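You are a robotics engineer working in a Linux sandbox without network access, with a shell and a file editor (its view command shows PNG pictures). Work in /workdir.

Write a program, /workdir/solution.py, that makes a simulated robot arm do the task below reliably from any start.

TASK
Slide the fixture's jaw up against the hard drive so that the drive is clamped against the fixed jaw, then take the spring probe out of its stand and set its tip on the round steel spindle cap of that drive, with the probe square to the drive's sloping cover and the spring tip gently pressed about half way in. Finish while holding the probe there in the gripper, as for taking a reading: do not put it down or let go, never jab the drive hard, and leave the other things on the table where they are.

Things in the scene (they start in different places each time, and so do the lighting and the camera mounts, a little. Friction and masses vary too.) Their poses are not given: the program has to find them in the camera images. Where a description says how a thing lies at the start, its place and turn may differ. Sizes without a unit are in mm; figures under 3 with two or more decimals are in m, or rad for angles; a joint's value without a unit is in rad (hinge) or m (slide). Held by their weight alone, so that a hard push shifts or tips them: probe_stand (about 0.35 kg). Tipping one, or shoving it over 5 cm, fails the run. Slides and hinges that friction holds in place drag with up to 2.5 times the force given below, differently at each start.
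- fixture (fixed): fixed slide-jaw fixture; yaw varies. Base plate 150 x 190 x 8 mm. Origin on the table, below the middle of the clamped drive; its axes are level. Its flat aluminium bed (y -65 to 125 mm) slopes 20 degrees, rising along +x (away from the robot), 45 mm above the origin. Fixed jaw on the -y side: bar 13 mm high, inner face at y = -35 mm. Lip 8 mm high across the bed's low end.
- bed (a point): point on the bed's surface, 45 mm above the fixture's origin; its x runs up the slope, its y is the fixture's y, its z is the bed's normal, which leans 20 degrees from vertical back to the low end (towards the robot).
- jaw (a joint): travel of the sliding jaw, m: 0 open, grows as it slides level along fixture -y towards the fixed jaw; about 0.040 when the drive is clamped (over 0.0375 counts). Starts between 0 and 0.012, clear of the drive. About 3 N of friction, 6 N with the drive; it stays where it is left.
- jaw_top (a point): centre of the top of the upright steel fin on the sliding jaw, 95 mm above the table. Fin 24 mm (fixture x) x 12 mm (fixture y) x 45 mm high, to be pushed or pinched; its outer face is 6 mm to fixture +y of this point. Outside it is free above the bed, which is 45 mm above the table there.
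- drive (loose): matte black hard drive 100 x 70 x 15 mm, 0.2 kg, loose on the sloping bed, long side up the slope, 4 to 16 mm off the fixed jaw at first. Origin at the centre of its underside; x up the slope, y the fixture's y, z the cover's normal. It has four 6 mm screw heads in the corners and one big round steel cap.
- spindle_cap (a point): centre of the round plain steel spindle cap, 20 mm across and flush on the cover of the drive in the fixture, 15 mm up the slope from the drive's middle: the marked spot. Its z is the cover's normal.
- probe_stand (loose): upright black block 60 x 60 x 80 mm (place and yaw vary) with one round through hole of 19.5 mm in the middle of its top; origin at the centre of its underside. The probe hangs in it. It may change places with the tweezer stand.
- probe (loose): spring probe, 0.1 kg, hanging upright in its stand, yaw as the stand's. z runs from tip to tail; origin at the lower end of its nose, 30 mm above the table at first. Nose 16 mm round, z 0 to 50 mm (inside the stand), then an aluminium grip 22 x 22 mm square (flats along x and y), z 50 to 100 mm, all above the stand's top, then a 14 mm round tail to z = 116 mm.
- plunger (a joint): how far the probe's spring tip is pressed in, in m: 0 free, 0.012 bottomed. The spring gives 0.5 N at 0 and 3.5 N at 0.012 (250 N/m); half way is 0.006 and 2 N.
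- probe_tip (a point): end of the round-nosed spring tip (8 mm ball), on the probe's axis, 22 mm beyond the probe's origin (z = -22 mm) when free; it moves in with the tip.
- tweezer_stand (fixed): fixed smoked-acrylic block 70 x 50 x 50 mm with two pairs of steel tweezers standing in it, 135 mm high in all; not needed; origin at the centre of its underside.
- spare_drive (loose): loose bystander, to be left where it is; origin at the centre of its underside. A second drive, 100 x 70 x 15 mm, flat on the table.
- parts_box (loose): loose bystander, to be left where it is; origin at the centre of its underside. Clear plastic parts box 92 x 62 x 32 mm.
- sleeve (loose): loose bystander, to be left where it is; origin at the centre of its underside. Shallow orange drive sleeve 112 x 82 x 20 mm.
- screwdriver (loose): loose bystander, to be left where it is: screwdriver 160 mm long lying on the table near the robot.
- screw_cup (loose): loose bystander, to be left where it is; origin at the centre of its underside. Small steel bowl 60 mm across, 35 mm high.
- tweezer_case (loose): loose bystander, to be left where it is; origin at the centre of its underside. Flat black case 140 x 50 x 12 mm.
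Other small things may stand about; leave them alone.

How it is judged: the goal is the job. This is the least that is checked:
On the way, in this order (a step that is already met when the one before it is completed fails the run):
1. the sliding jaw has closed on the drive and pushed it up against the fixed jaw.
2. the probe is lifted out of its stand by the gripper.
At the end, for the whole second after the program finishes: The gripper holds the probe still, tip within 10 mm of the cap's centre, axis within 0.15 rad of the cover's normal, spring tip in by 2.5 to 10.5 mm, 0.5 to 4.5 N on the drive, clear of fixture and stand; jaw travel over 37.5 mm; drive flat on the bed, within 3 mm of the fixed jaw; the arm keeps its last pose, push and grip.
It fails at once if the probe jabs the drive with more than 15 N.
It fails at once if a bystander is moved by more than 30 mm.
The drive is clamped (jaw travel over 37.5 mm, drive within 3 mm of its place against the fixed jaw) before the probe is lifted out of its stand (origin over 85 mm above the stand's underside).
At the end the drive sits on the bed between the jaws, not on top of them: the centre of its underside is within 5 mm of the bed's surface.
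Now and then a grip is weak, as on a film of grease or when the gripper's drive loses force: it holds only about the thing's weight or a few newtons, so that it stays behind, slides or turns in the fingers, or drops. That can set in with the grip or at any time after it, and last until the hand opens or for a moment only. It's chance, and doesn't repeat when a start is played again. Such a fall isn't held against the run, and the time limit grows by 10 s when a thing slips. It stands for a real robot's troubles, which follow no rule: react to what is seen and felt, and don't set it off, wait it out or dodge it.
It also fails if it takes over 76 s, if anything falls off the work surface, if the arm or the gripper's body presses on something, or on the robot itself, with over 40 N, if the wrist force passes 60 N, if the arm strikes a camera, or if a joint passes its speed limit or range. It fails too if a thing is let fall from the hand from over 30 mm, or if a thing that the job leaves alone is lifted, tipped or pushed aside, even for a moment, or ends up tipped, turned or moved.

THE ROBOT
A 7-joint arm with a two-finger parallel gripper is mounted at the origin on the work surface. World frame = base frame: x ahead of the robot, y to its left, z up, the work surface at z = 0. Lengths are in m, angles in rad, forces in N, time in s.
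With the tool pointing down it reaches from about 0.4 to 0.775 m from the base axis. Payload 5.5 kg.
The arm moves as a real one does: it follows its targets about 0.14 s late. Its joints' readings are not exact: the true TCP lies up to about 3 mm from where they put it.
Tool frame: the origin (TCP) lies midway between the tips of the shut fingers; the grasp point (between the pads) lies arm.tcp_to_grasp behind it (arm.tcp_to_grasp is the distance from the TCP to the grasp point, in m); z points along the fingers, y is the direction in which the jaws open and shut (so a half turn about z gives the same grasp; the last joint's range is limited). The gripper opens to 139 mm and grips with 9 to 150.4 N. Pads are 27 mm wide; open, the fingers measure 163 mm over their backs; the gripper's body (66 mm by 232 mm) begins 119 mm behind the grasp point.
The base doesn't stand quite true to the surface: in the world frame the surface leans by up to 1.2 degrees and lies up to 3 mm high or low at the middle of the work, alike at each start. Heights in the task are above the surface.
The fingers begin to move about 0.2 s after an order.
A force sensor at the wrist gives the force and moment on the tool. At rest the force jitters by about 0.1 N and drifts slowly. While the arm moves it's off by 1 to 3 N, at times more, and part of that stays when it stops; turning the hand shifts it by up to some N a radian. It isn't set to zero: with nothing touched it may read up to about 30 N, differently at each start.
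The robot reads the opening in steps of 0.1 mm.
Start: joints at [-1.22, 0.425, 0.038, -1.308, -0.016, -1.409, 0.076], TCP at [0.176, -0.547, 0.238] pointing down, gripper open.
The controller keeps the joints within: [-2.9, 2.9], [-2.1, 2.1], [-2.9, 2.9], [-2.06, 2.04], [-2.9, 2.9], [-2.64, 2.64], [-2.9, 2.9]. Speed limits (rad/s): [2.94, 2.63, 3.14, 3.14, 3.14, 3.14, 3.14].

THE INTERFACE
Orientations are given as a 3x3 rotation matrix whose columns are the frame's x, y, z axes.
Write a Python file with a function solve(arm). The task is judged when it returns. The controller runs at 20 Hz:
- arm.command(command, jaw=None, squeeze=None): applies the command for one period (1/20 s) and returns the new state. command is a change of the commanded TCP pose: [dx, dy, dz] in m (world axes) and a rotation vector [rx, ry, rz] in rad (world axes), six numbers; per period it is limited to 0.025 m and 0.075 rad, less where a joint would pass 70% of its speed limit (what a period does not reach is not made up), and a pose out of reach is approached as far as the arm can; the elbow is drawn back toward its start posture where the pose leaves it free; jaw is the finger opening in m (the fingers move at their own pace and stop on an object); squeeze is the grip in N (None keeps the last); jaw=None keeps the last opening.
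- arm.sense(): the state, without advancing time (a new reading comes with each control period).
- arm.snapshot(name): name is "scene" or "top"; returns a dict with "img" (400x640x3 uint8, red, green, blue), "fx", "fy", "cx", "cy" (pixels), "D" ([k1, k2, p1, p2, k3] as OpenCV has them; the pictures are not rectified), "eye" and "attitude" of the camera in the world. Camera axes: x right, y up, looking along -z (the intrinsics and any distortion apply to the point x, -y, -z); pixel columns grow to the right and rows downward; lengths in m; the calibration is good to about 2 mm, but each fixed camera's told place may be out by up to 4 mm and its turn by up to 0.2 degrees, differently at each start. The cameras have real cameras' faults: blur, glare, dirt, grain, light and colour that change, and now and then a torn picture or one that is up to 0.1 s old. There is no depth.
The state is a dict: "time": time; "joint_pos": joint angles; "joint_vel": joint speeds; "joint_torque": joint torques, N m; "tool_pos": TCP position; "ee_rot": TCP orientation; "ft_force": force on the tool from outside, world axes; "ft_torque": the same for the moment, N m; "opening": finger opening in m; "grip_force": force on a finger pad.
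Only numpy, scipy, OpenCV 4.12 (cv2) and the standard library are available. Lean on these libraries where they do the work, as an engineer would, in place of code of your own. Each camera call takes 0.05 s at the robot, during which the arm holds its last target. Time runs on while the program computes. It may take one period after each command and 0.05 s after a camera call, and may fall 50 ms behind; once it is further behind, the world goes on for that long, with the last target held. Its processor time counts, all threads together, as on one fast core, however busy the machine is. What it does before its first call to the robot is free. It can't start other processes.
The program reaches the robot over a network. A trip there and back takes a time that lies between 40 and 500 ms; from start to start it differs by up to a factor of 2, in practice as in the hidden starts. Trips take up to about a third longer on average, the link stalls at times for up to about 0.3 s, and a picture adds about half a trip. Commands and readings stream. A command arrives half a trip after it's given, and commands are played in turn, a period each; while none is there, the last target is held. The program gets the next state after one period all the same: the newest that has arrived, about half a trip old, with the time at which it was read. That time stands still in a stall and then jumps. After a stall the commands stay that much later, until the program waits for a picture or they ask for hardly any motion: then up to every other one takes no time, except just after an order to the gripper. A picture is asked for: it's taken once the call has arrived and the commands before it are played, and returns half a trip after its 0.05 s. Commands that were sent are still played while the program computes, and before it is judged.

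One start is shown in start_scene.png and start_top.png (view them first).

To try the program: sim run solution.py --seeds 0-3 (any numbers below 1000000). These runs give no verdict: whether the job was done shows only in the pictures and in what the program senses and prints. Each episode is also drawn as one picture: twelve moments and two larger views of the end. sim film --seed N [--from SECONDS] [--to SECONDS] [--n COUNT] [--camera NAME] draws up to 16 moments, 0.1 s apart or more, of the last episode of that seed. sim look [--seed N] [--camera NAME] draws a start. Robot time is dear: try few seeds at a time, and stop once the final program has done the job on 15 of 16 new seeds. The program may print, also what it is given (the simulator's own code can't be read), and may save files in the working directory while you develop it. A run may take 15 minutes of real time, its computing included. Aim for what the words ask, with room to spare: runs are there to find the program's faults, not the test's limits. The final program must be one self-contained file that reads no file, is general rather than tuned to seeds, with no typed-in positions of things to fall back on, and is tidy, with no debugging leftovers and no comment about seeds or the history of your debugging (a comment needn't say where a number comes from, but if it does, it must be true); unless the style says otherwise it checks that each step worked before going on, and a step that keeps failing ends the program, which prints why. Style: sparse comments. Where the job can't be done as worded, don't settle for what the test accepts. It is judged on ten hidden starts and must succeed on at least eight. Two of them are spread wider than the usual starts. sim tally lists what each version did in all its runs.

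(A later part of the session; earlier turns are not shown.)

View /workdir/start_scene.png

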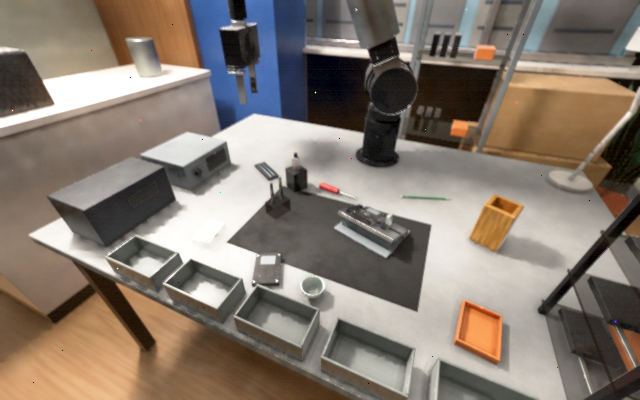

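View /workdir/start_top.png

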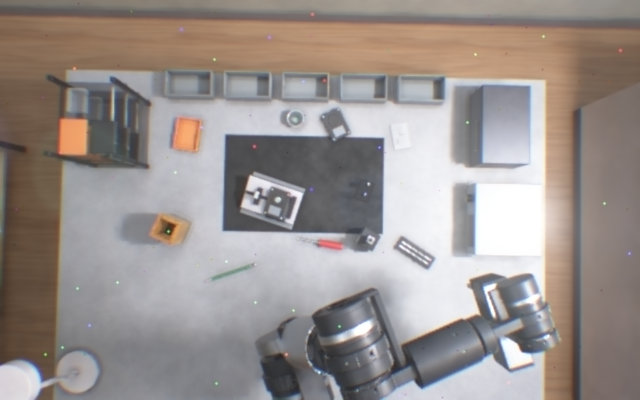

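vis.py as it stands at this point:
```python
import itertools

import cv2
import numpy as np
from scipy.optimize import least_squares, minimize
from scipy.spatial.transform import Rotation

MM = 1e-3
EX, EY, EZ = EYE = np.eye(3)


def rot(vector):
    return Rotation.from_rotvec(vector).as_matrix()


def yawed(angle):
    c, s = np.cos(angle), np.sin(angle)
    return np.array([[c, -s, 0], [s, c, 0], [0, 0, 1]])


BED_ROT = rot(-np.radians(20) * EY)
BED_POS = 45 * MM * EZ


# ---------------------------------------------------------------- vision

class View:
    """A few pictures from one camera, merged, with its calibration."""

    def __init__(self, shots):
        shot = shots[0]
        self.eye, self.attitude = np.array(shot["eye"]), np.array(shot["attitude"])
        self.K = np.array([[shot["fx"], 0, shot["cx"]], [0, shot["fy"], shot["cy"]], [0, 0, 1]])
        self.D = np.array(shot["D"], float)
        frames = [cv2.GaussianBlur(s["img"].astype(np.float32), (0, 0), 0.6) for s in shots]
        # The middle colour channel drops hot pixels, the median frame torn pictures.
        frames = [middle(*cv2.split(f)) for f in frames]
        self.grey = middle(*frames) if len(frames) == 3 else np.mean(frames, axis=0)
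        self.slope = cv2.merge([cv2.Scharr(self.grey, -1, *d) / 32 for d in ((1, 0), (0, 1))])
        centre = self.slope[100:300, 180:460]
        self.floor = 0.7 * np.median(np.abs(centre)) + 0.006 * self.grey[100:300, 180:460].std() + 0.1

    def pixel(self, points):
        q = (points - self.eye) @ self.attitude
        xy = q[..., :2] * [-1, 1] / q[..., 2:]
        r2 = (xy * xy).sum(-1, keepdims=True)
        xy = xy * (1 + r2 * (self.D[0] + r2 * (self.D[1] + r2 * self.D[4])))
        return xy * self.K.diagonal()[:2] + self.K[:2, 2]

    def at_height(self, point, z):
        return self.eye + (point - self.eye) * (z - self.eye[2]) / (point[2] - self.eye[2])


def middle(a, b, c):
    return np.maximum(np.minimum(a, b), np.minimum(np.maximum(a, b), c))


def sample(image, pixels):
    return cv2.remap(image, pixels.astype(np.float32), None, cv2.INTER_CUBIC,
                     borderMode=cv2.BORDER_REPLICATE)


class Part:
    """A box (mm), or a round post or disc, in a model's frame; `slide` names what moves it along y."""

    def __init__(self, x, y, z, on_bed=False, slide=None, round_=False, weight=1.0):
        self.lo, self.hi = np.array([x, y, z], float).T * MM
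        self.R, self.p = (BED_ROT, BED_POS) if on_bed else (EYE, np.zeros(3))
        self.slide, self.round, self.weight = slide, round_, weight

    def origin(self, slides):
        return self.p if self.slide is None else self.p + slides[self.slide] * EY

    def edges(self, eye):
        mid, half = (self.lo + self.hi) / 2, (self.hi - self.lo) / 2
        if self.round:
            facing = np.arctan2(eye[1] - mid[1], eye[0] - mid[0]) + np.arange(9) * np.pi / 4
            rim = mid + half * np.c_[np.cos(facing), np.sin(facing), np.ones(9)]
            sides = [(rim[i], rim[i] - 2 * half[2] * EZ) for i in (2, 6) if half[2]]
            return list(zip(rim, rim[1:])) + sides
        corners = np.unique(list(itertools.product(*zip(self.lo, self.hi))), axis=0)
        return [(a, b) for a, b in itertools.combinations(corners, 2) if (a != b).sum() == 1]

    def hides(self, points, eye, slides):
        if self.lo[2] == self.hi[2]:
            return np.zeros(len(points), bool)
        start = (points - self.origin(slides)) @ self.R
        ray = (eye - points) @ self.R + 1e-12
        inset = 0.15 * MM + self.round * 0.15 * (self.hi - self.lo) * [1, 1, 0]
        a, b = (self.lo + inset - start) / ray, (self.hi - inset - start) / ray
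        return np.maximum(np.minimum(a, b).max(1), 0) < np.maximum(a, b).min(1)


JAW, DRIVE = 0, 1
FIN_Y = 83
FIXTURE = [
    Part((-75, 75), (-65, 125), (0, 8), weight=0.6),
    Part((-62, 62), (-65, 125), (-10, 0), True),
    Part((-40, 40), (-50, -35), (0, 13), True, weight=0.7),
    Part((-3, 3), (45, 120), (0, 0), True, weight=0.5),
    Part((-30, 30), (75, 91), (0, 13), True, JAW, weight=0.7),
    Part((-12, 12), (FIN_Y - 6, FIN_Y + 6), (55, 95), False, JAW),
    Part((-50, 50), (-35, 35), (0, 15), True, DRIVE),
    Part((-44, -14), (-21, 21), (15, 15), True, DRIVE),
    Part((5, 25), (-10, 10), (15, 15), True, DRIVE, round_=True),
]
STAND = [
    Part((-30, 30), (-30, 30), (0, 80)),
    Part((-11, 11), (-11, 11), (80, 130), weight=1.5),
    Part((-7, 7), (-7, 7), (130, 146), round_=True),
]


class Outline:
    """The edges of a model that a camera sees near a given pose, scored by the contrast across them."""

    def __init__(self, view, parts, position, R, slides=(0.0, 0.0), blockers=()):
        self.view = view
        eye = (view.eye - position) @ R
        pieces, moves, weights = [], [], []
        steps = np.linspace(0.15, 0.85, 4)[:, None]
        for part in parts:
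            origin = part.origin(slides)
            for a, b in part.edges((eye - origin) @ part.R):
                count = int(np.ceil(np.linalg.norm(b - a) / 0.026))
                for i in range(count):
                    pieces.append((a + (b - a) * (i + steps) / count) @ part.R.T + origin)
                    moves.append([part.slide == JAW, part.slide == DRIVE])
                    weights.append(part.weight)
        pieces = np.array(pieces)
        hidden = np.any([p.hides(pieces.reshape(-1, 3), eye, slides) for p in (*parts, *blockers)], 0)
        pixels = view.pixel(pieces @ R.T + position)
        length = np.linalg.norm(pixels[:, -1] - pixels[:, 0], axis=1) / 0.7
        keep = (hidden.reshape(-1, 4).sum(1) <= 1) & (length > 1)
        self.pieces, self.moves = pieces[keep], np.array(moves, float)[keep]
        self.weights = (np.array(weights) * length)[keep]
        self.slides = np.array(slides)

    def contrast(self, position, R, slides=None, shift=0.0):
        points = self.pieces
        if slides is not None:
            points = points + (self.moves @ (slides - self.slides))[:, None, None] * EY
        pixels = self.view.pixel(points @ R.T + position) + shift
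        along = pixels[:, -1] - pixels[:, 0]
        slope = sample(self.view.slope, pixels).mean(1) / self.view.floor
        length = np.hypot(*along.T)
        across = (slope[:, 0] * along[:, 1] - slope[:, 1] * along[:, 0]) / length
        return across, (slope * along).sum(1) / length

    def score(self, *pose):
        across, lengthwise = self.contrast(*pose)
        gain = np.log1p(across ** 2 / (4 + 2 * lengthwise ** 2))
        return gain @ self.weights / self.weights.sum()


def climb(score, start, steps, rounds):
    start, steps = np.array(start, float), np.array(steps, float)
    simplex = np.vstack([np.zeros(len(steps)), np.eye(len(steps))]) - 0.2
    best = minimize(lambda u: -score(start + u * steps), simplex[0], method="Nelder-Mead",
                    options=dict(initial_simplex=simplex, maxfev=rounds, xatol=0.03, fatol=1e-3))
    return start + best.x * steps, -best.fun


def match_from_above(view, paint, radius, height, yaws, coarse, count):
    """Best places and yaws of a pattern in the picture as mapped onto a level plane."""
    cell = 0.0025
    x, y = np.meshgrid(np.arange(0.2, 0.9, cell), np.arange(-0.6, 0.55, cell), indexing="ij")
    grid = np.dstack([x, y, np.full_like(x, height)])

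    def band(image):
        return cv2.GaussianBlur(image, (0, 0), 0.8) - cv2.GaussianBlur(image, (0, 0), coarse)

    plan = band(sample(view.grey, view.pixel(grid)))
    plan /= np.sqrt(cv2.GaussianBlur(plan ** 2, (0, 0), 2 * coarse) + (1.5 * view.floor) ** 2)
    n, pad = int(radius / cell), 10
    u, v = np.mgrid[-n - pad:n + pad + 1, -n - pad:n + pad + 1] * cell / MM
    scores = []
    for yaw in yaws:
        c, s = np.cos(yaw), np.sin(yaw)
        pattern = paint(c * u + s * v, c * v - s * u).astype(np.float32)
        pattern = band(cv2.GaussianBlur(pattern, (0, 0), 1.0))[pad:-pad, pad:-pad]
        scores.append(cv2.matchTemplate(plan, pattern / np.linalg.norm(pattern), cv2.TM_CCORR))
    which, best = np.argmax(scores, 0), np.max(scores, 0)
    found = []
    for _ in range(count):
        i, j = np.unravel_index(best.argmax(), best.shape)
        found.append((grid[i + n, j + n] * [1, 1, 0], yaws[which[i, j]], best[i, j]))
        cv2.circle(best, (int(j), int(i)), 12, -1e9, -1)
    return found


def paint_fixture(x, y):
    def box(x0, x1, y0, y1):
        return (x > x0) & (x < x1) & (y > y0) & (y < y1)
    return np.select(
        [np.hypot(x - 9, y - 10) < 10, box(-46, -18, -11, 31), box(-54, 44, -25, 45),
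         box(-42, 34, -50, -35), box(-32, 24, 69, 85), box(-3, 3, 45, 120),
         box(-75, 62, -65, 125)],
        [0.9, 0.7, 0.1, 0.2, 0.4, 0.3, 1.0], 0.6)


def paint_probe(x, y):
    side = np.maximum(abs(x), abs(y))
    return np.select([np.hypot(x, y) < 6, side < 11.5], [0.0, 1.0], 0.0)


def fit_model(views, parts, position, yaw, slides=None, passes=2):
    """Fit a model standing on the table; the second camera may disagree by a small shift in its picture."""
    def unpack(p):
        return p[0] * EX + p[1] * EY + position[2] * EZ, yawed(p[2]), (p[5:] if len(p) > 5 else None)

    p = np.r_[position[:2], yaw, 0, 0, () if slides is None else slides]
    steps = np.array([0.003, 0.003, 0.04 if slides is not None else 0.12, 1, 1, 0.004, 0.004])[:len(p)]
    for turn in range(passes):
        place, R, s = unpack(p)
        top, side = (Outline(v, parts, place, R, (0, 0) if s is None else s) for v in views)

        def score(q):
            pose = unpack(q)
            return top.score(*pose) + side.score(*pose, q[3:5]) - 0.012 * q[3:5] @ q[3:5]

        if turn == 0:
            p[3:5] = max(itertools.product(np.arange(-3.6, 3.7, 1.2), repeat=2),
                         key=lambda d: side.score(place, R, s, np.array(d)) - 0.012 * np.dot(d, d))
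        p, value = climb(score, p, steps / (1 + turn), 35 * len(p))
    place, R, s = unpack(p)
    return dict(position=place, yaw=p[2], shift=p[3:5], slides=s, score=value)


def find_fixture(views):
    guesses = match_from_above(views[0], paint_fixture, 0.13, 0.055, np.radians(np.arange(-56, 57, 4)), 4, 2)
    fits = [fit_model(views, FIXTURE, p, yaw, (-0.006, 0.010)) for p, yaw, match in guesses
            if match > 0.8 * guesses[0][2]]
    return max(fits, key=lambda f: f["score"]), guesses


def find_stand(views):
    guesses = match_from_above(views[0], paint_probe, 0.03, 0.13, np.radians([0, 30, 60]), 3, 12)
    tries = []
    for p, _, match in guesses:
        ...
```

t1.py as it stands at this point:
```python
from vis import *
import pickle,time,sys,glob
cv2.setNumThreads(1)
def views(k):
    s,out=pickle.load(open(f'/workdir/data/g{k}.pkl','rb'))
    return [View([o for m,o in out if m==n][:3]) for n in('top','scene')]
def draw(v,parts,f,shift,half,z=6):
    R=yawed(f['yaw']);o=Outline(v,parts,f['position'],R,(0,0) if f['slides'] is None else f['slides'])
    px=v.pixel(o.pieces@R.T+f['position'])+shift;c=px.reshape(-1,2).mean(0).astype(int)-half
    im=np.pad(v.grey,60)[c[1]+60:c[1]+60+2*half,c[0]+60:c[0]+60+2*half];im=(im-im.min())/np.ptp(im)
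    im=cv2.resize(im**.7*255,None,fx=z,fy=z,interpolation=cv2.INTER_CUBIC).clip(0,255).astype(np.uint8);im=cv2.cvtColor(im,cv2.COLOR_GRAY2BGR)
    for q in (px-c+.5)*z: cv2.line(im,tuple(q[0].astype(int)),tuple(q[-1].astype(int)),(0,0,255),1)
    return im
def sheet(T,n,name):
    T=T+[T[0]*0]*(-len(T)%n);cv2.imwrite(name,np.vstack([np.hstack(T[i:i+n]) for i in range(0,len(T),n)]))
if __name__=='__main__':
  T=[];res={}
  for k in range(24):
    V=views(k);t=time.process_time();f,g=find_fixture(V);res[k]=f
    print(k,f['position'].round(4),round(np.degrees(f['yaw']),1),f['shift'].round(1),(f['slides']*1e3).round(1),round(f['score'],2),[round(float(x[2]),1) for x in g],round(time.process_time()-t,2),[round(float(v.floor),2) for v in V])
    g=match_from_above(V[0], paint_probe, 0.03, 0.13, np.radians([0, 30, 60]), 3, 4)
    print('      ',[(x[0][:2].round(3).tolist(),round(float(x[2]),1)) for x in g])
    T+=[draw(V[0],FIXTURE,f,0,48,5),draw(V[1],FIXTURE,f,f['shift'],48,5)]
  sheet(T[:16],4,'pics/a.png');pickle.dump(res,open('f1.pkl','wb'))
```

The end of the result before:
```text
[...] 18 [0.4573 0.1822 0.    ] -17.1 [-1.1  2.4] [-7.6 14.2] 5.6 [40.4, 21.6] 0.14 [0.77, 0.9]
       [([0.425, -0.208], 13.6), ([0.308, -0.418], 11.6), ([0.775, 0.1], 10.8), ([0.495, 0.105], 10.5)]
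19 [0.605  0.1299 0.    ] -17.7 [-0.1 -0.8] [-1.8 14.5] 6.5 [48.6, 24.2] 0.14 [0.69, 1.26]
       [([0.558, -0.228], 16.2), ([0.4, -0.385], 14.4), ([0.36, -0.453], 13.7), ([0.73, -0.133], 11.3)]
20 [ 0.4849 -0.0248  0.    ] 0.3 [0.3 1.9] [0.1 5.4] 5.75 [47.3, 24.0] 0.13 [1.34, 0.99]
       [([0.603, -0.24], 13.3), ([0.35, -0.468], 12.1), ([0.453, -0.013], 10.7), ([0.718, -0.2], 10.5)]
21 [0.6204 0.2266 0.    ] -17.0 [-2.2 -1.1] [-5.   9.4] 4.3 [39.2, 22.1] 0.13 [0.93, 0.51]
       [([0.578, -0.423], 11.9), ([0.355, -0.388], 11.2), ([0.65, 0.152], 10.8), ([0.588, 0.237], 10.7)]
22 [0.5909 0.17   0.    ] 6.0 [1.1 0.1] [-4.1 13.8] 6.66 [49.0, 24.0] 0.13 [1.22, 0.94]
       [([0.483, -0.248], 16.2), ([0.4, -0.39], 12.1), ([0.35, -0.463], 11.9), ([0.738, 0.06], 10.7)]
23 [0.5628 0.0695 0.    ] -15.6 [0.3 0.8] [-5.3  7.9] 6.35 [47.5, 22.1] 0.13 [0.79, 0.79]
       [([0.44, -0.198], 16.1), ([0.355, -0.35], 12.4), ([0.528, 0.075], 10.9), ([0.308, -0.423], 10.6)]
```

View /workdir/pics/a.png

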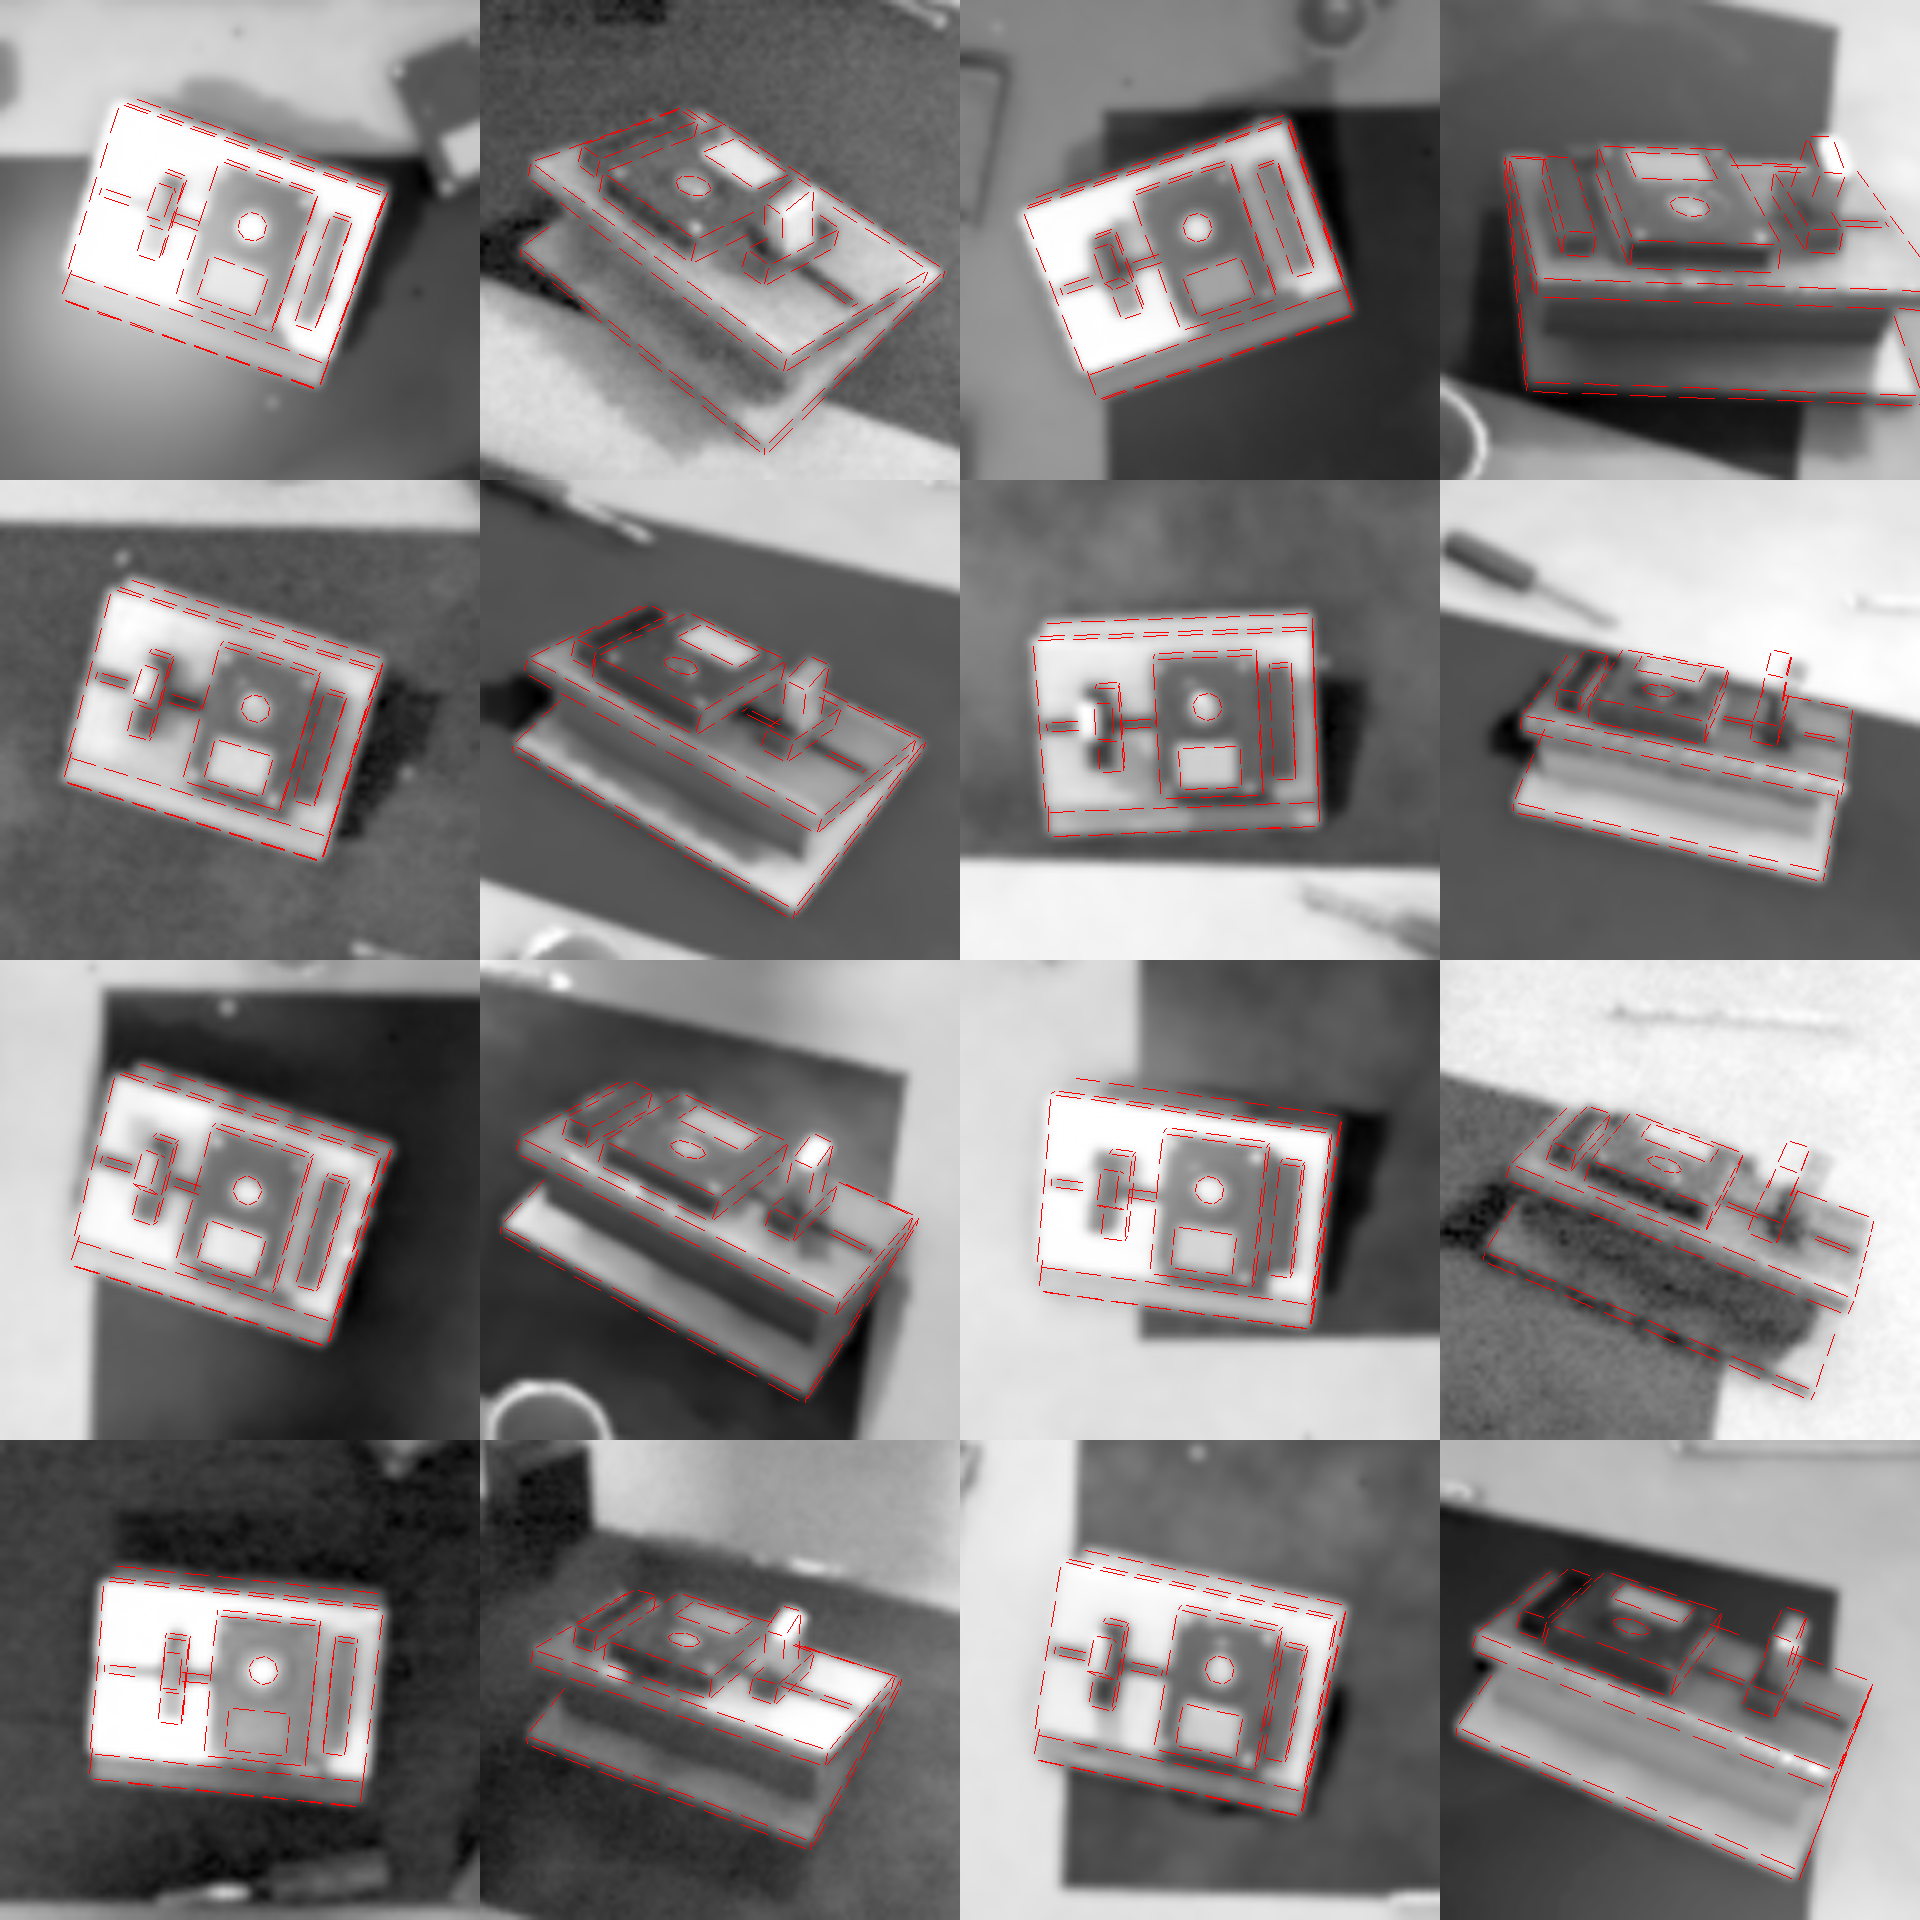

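```bash
cd /workdir; python3 - <<'E'
s=open('vis.py').read()
s=s.replace('''        p, value = climb(''','''        else:
            for i in range(5, len(p)):
                p = max((p + d * np.eye(len(p))[i] for d in np.arange(-10, 11) * MM), key=score)
        p, value = climb(''')
s=s.replace("slides=None, passes=2","slides=None, passes=3")
s=s[:s.index('def find_stand')]+'''def paint_stand(x, y):
    return np.where(np.maximum(abs(x), abs(y)) < 31, paint_probe(x, y), 1.0)


def find_stand(views, fixture):
    top, side = views
    yaws = np.radians(np.arange(0, 90, 15))
    guesses = (match_from_above(top, paint_probe, 0.03, 0.13, yaws[::2], 3, 10)
               + match_from_above(top, paint_stand, 0.05, 0.08, yaws, 3, 10))
    rough = []
    for place, _, _ in guesses:
        if np.linalg.norm(place - fixture["position"]) > 0.1:
            for yaw in yaws:
                R = yawed(yaw)
                above, aside = (Outline(v, STAND, place, R) for v in views)
                seen = max(aside.score(place, R, None, np.array(d)) for d in itertools.product((-1.3, 0, 1.3), repeat=2))
                rough.append((above.score(place, R) + seen, place, yaw))
    rough.sort(key=lambda r: -r[0])
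    fits=[fit_model(views, STAND, place, yaw, passes=2) for _, place, yaw in rough[:8]]
    return max(fits, key=lambda f: f["score"]),fits
'''
open('vis.py','w').write(s)
E
cat > t2.py <<'E'
from t1 import *
import vis
VV=[views(k) for k in range(24)]
for it in range(2):
  F=[find_fixture(V)[0] for V in VV]
  def tot():
    t=0
    for V,f in zip(VV,F):
        R=yawed(f['yaw'])
        for v,sh,w in zip(V,(0,f['shift']),(.5,1)):
            o=Outline(v,FIXTURE,f['position'],R,f['slides']);t+=w*o.score(f['position'],R,None,sh)
    return t
  print(tot())
  for i,p in enumerate(FIXTURE):
    if i in(0,6,8):continue
    for arr,nm in((p.lo,'lo'),(p.hi,'hi')):
      for ax in range(2 if i!=1 else 3):
        if i==1 and (ax==1 or (ax==2 and nm=='hi')):continue
        if i==3 and ax==0: continue
        x=arr[ax];sc=[]
        for d in range(-3,4): arr[ax]=x+d*MM;sc.append(tot())
        arr[ax]=x+(np.argmax(sc)-3)*MM
    print(i,(p.lo*1e3).round(),(p.hi*1e3).round())
print(np.array([f['slides'] for f in F]).round(4).T)
E
cat > t3.py <<'E'
from t1 import *
T=[]
for k in range(24):
    V=views(k);f,_=find_fixture(V);t=time.process_time();s,fits=find_stand(V,f)
    oth=[x['score'] for x in fits if np.linalg.norm(x['position']-s['position'])>.02]
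    print(k,s['position'].round(4),round(np.degrees(s['yaw'])%90,1),s['shift'].round(1),f['shift'].round(1),round(s['score'],2),np.round(max(oth+[0]),2),round(time.process_time()-t,2))
    T+=[draw(V[0],STAND,s,0,24,5),draw(V[1],STAND,s,s['shift'],24,5)]
sheet(T,8,'pics/a.png')
E
export OMP_NUM_THREADS=1; python3 t2.py > t2.out & python3 t3.py; wait; cat t2.out
```

View /workdir/pics/a.png

```text
0 [ 0.3914 -0.4201  0.    ] 24.9 [-0.6 -2.1] [ 0.2 -1.6] 4.52 3.02 0.44
1 [ 0.5369 -0.1593  0.    ] 78.6 [-3.6  0.9] [-3.4  3.1] 4.14 3.2 0.44
2 [ 0.4535 -0.4066  0.    ] 84.9 [ 1.6 -0.4] [1.4 0.7] 4.17 3.91 0.43
3 [ 0.5439 -0.393   0.    ] 84.6 [ 1.3 -0.3] [1.3 1. ] 5.06 0 0.45
4 [ 0.607  -0.1408  0.    ] 87.4 [-0.5  0. ] [-0.9 -0.4] 4.81 3.23 0.44
5 [ 0.5986 -0.1164  0.    ] 87.9 [-2.3  0.9] [-1.   1.8] 3.76 2.67 0.42
6 [ 0.406  -0.1989  0.    ] 57.4 [-0.3  0.9] [-0.2  1.5] 4.53 2.57 0.49
7 [ 0.5811 -0.2042  0.    ] 73.8 [ 1.9 -1.8] [ 2.  -0.4] 4.02 3.57 0.41
8 [ 0.4011 -0.1568  0.    ] 66.5 [-0.4  1.8] [0.5 2.9] 4.84 2.9 0.45
9 [ 0.4432 -0.4266  0.    ] 53.5 [ 1.  -0.7] [ 1.  -1.5] 4.67 3.02 0.44
10 [ 0.6031 -0.3208  0.    ] 3.6 [-0.5  0.2] [0.7 1.6] 4.89 0 0.44
11 [ 0.3681 -0.4481  0.    ] 9.6 [-0.5  0.6] [-1.2  2.2] 3.89 2.58 0.4
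12 [ 0.4119 -0.2164  0.    ] 63.2 [-0.5 -1.2] [-2.   2.5] 4.15 3.16 0.42
13 [ 0.3869 -0.3296  0.    ] 60.6 [ 0.8 -1.4] [-0.8 -0.9] 4.68 0 0.4
14 [ 0.4467 -0.2315  0.    ] 12.5 [0.3 1.4] [-0.2  0.9] 3.48 2.63 0.44
15 [ 0.6281 -0.2165  0.    ] 3.2 [-0.2  1.2] [-2.   1.9] 4.92 3.58 0.43
16 [ 0.4773 -0.2754  0.    ] 65.3 [1.3 3.2] [1.9 3.8] 4.78 2.3 0.43
17 [ 0.5557 -0.4227  0.    ] 59.7 [-2.6  1. ] [-2.6  3.4] 4.74 3.96 0.43
18 [ 0.4262 -0.2081  0.    ] 26.8 [-0.8  1.5] [-1.1  2.4] 5.09 3.0 0.43
19 [ 0.5582 -0.2287  0.    ] 83.3 [ 0.5 -0.6] [-0.1 -0.8] 4.73 3.27 0.43
20 [ 0.4152 -0.3161  0.    ] 81.4 [-0.2  0.7] [0.2 1.9] 3.95 3.62 0.42
21 [ 0.5788 -0.4226  0.    ] 33.9 [-0.7 -1.2] [-2.1 -1.2] 4.8 2.65 0.44
22 [ 0.4834 -0.2468  0.    ] 89.7 [0.7 0.6] [1.1 0.1] 4.01 3.03 0.43
23 [ 0.4427 -0.1993  0.    ] 58.7 [0.8 0.9] [0.3 0.8] 4.59 3.82 0.44
101.87609710251853
1 [-62. -65.  -7.] [ 62. 125.   0.]
2 [-37. -47.   0.] [ 37. -35.  13.]
3 [-3. 45.  0.] [  3. 119.   0.]
4 [-27.  74.   0.] [28. 90. 13.]
5 [-10.  78.  55.] [11. 89. 95.]
7 [-45. -18.  15.] [-12.  19.  15.]
104.62201598115813
1 [-62. -65.  -5.] [ 62. 125.   0.]
2 [-36. -47.   0.] [ 37. -35.  13.]
3 [-3. 45.  0.] [  3. 120.   0.]
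4 [-25.  73.   0.] [28. 90. 13.]
5 [-10.  78.  55.] [11. 89. 95.]
7 [-44. -18.  15.] [-12.  18.  15.]
[[-0.0079 -0.0023 -0.0035  0.0033 -0.0037  0.0021 -0.0091 -0.0012 -0.0074
  -0.0083 -0.0018  0.0014 -0.0008  0.002  -0.0046 -0.0027 -0.0055 -0.0024
  -0.0075 -0.0009  0.0004 -0.0046 -0.0028 -0.0053]
 [ 0.0139  0.0145  0.0068  0.0104  0.0152  0.0108  0.0118  0.005   0.01
   0.0147  0.0143  0.0058  0.0125  0.0126  0.0136  0.014   0.0146  0.0083
   0.015   0.0144  0.005   0.0097  0.0139  0.0082]]
```

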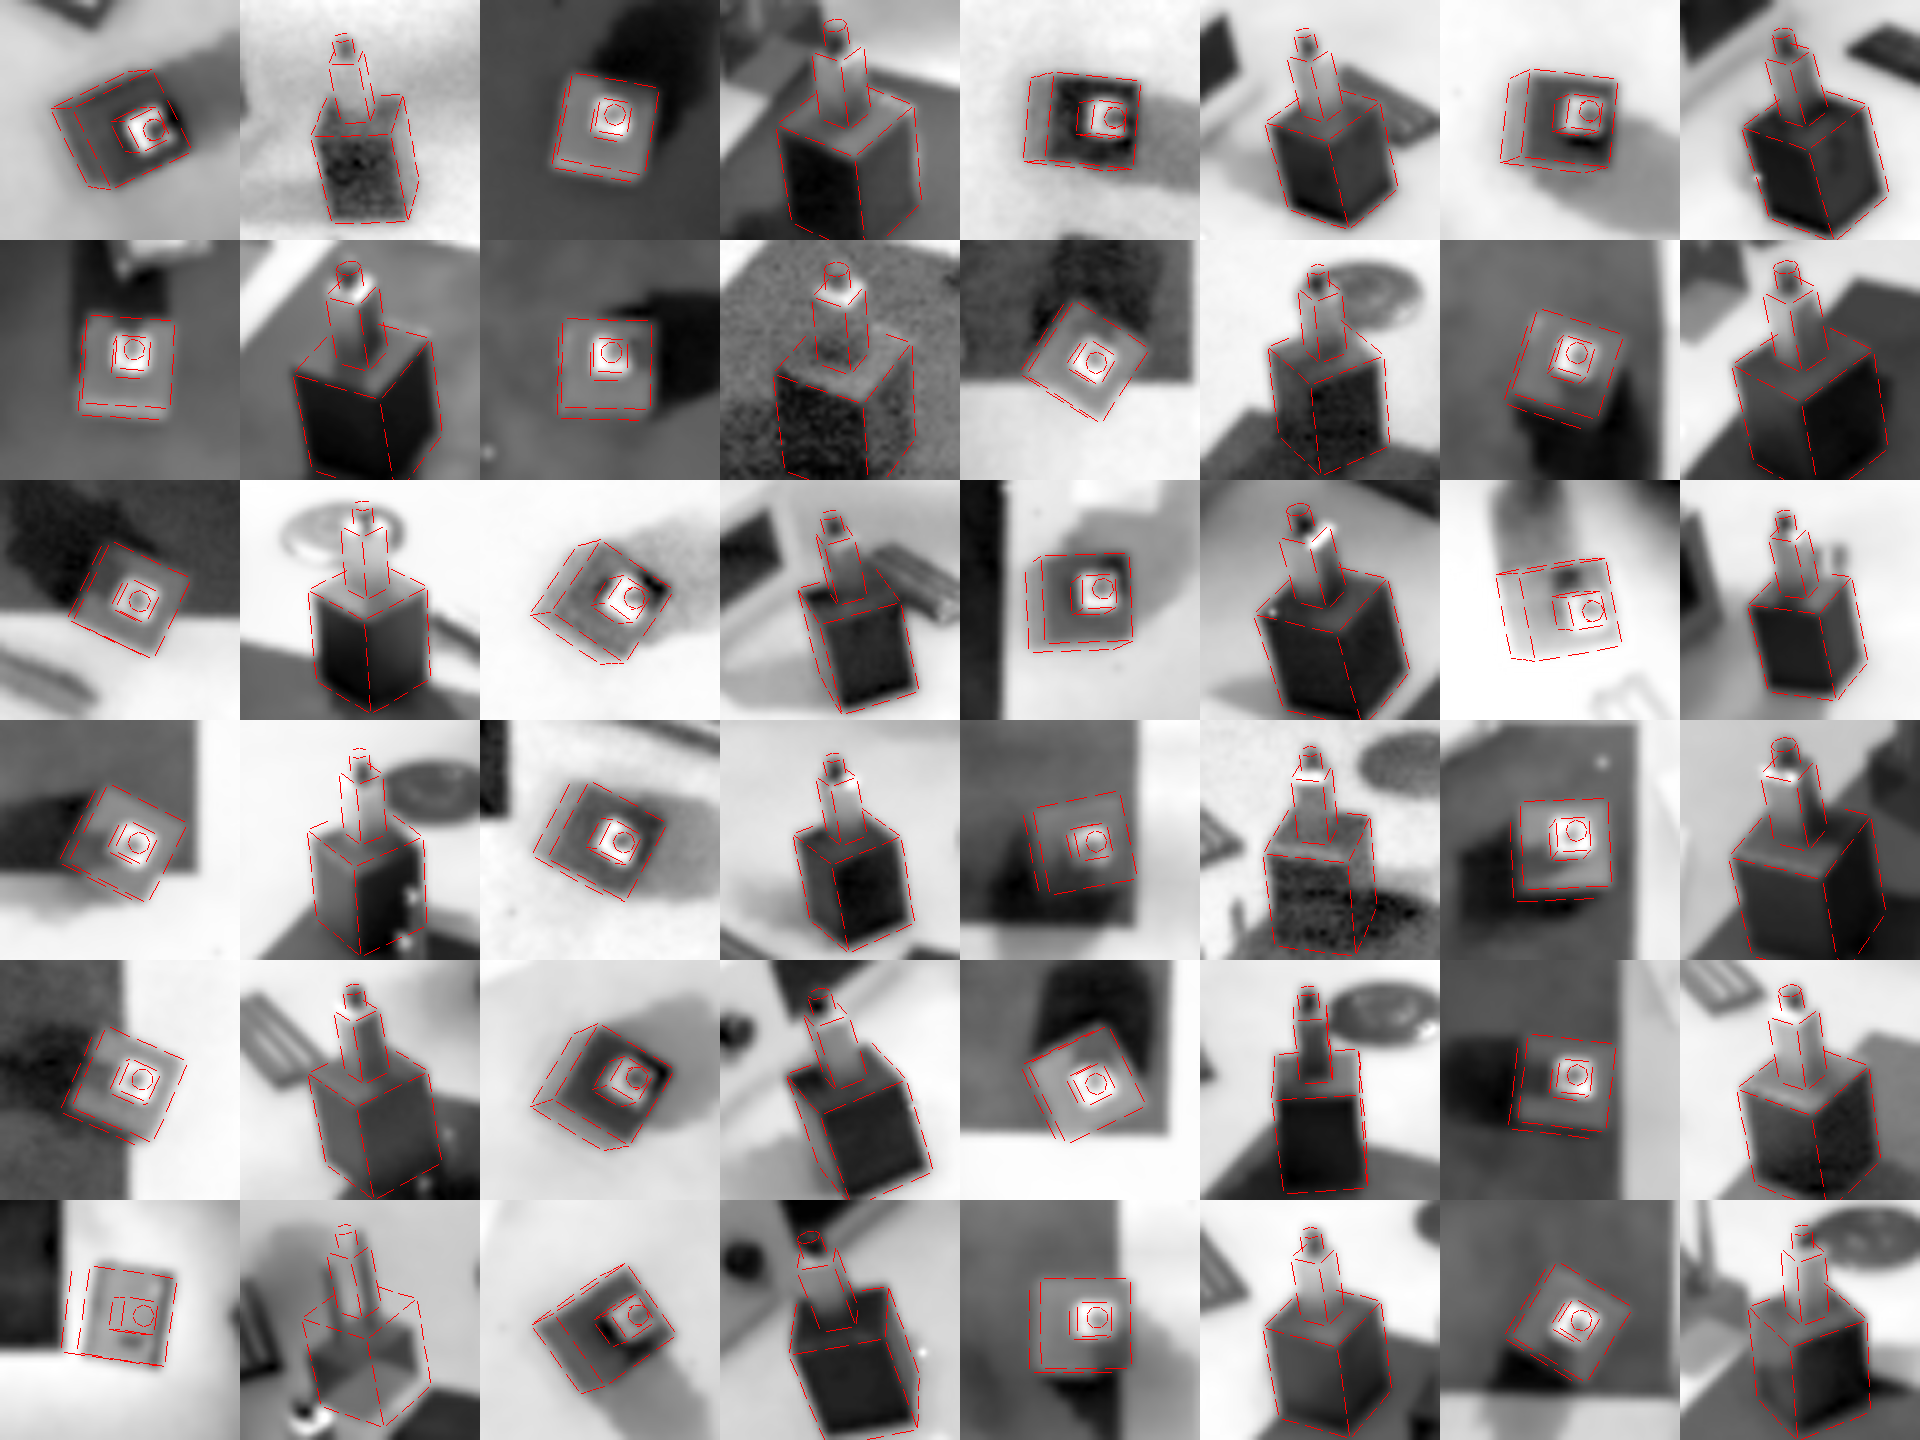

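```bash
cd /workdir; python3 - <<'E'
s=open('vis.py').read()
s=s.replace("Part((-62, 62), (-65, 125), (-10, 0), True)","Part((-62, 62), (-65, 125), (-8, 0), True)").replace("(-40, 40), (-50, -35)","(-39, 39), (-48, -35)").replace("(-44, -14), (-21, 21)","(-44, -13), (-19, 19)").replace("(-30, 30), (75, 91)","(-29, 29), (75, 91)")
s=s[:s.index('def find_stand')]+'''def find_stand(views, fixture):
    top, side = views
    yaws = np.radians(np.arange(0, 90, 15))
    rings, ring_match = match_from_above(top, paint_probe, 0.03, 0.13, yaws[::2], 3, 10)
    blocks, _ = match_from_above(top, paint_stand, 0.05, 0.08, yaws, 3, 10)
    shifts = fixture["shift"] / 2 + np.array(list(itertools.product((-1.3, 0, 1.3), repeat=2)))
    rough = []
    for place, _, _ in rings + blocks:
        if np.linalg.norm(place - fixture["position"]) > 0.1:
            for yaw in yaws:
                R = yawed(yaw)
                above, aside = (Outline(v, STAND, place, R) for v in views)
                seen = above.score(place, R) + max(aside.score(place, R, None, d) for d in shifts)
                rough.append((seen + 0.25 * ring_match(place), place, yaw))
    rough.sort(key=lambda r: -r[0])
    fits = [fit_model(views, STAND, place, yaw, passes=2) for _, place, yaw in rough[:8]]
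    for fit in fits:
        fit["score"] += 0.25 * ring_match(fit["position"])
    return max(fits, key=lambda f: f["score"]),fits
'''
s=s.replace('''    found = []
''','''    nearby = cv2.dilate(best, np.ones((3, 3)))

    def match_at(place):
        index = np.rint((place[:2] - grid[n, n, :2]) / cell).astype(int)
        return nearby[tuple(np.clip(index, 0, np.array(nearby.shape) - 1))]

    found = []
''').replace("    return found\n","    return found, match_at\n").replace("guesses = match_from_above(views[0], paint_fix","guesses, _ = match_from_above(views[0], paint_fix")
open('vis.py','w').write(s)
E
OMP_NUM_THREADS=1 python3 t3.py
cat > e1b.py <<'E'

import pickle
def solve(arm):
    log=[];tag=['']
    s=arm.sense();P=s['tool_pos'].copy();R=s['ee_rot'].copy()
    def step(p=None,r=None,**k):
        nonlocal P,R,s
        p=P if p is None else p;r=R if r is None else r
        s=arm.command(np.r_[p-P,Rotation.from_matrix(r@R.T).as_rotvec()],**k);P,R=p,r
        log.append(dict(s,P=P,R=R,tag=tag[0]))
    def move(p,r,T,**k):
        p0,r0=P,R;r=R if r is None else r;w=Rotation.from_matrix(r@r0.T).as_rotvec();n=int(T*20)
        for i in range(1,n+1):
            u=i/n;u=u*u*(3-2*u);step(p0+(p-p0)*u,rot(w*u)@r0,**k)
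    def wait(T,**k):
        for i in range(int(T*20)):step(**k)
    V=[View([arm.snapshot(n) for i in range(3)]) for n in('top','scene')]
    f,_=find_fixture(V);F=yawed(f['yaw']);o=f['position'];print(f)
    W=lambda *a:o+F@np.array(a)*MM
    D=np.diag([1.,-1,-1]);shots=[]
    try:
        move(W(0,33,150),F@D,3);wait(1);print(s['tool_pos']-P,s['joint_pos'])
        move(W(0,33,80),None,1.2);wait(1);tag[0]='push'
        shots.append(arm.snapshot('scene'))
        for j in np.arange(.139,.01,-.003):step(jaw=j,squeeze=18)
        wait(1.5);shots.append(arm.snapshot('scene'));tag[0]='open';wait(1,jaw=.06)
        move(W(0,43,80),F@yawed(np.pi/2)@D,1.8);wait(.8);tag[0]='pinch'
        wait(2,jaw=0.,squeeze=9);shots.append(arm.snapshot('scene'));tag[0]='open2';wait(1,jaw=.06)
        move(W(0,43,108),None,.8);wait(1,jaw=0.);tag[0]='touch';f0=s['ft_force']
        for i in range(150):
            step(P-EZ*.0002)
            if (s['ft_force']-f0)[2]>4:break
        wait(1);tag[0]='tilt'
        move(P+EZ*.05,None,.8)
        B=F@BED_ROT;n=B[:,2];c=W(9,0,64)
        move(c+n*.11,B@yawed(np.pi/2)@D,1.5);wait(2);print(s['tool_pos']-P,s['joint_pos']);tag[0]='slow'
        shots.append(arm.snapshot('scene'))
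        for i in range(60):step(P-n*.00025)
        wait(1)
        for i in range(4):move(P-n*.003,None,.3);wait(.7)
        for i in range(2):move(P+n*.003,None,.3);wait(.7)
        for i in range(30):step(P-n*.0005)
        wait(1)
    finally: pickle.dump((log,shots,f),open('/workdir/e1.pkl','wb'))
E
cat vis.py e1b.py > e1.py; sim run e1.py --seeds 14; python3 -c "import matplotlib"
```

```text
0 [ 0.3914 -0.4201  0.    ] 24.9 [-0.6 -2.1] [ 0.  -1.7] 8.37 5.8 0.46
1 [ 0.5369 -0.1593  0.    ] 78.6 [-3.6  0.9] [-3.4  3. ] 7.82 5.45 0.44
2 [ 0.4535 -0.4066  0.    ] 84.9 [ 1.6 -0.4] [1.3 0.9] 7.91 0 0.43
3 [ 0.5439 -0.393   0.    ] 84.6 [ 1.3 -0.3] [1.3 1.1] 8.91 0 0.45
4 [ 0.607  -0.1408  0.    ] 87.4 [-0.5  0. ] [-0.4 -0.1] 8.8 5.51 0.45
5 [ 0.5986 -0.1164  0.    ] 87.9 [-2.3  0.9] [-1.1  1.9] 6.95 5.6 0.42
6 [ 0.406  -0.1989  0.    ] 57.4 [-0.3  0.9] [-0.1  1.4] 8.54 5.61 0.46
7 [ 0.5811 -0.2042  0.    ] 73.8 [ 1.9 -1.8] [ 1.9 -0.4] 7.81 5.39 0.4
8 [ 0.4011 -0.1568  0.    ] 66.5 [-0.4  1.8] [0.5 3. ] 8.92 5.57 0.44
9 [ 0.4432 -0.4266  0.    ] 53.7 [ 0.9 -0.7] [0.6 0.7] 8.32 5.85 0.44
10 [ 0.6031 -0.3208  0.    ] 3.6 [-0.5  0.2] [0.4 1.4] 9.16 0 0.44
11 [ 0.3681 -0.4481  0.    ] 9.6 [-0.5  0.6] [-0.9  2.5] 7.28 4.72 0.42
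12 [ 0.4119 -0.2164  0.    ] 63.2 [-0.5 -1.2] [-1.9  2.6] 8.23 5.33 0.43
13 [ 0.3869 -0.3296  0.    ] 60.6 [ 0.8 -1.4] [-1.4 -1. ] 8.92 0 0.4
14 [ 0.4466 -0.2315  0.    ] 12.1 [0.2 1.4] [-0.3  1.1] 6.7 5.42 0.44
15 [ 0.628  -0.2166  0.    ] 3.3 [-0.2  1.2] [-2.  2.] 8.97 6.1 0.44
16 [ 0.4773 -0.2754  0.    ] 65.3 [1.3 3.2] [2.  3.7] 9.06 5.58 0.43
17 [ 0.5557 -0.4227  0.    ] 59.7 [-2.6  1. ] [-2.4  3. ] 8.72 0 0.42
18 [ 0.4262 -0.2081  0.    ] 26.8 [-0.8  1.5] [-1.   2.4] 8.49 5.23 0.42
19 [ 0.5582 -0.2287  0.    ] 83.3 [ 0.5 -0.6] [-0.2 -0.9] 8.79 6.18 0.43
20 [ 0.6003 -0.2409  0.    ] 74.0 [0.9 1.4] [-0.1  1.8] 6.95 5.48 0.43
21 [ 0.5788 -0.4226  0.    ] 33.9 [-0.7 -1.2] [-2.1 -1.1] 7.77 4.8 0.44
22 [ 0.4834 -0.2468  0.    ] 89.7 [0.7 0.6] [1.  0.2] 8.07 4.84 0.44
23 [ 0.4427 -0.1993  0.    ] 58.7 [0.8 0.9] [0.2 0.9] 8.6 6.07 0.44
seed 14: ran (46.34 s, 0.2 s of it while the program computed)
  peaks (forces smoothed over 0.04 s; joint_speed as a share of its limit): {'wrist_N': 49.93, 'joint_speed': 0.38}
  printed:
    {'position': array([0.47393347, 0.0168976 , 0.        ]), 'yaw': np.float64(0.2486011259717768), 'shift': array([-0.47001421,  0.97234292]), 'slides': array([-0.00420914,  0.01478304]), 'score': np.float64(4.721643645756606)}
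    [ 0.00014022 -0.00039997  0.00027762] [-1.17702753e-04  2.27743511e-01  2.22562553e-01 -1.82945933e+00
     -5.64698085e-02 -1.08949866e+00 -5.51116508e-03]
    [ 9.59437173e-06 -3.54305006e-04  2.63511859e-04] [ 0.63529424  0.07652804 -0.59284371 -2.05127895  0.17405189 -0.69063514
     -1.88382928]
seed 14 drawn, picture: /workdir/pics/film_25_14.png
1 run
Traceback (most recent call last):
  File "<string>", line 1, in <module>
    import matplotlib
ModuleNotFoundError: No module named 'matplotlib'
```

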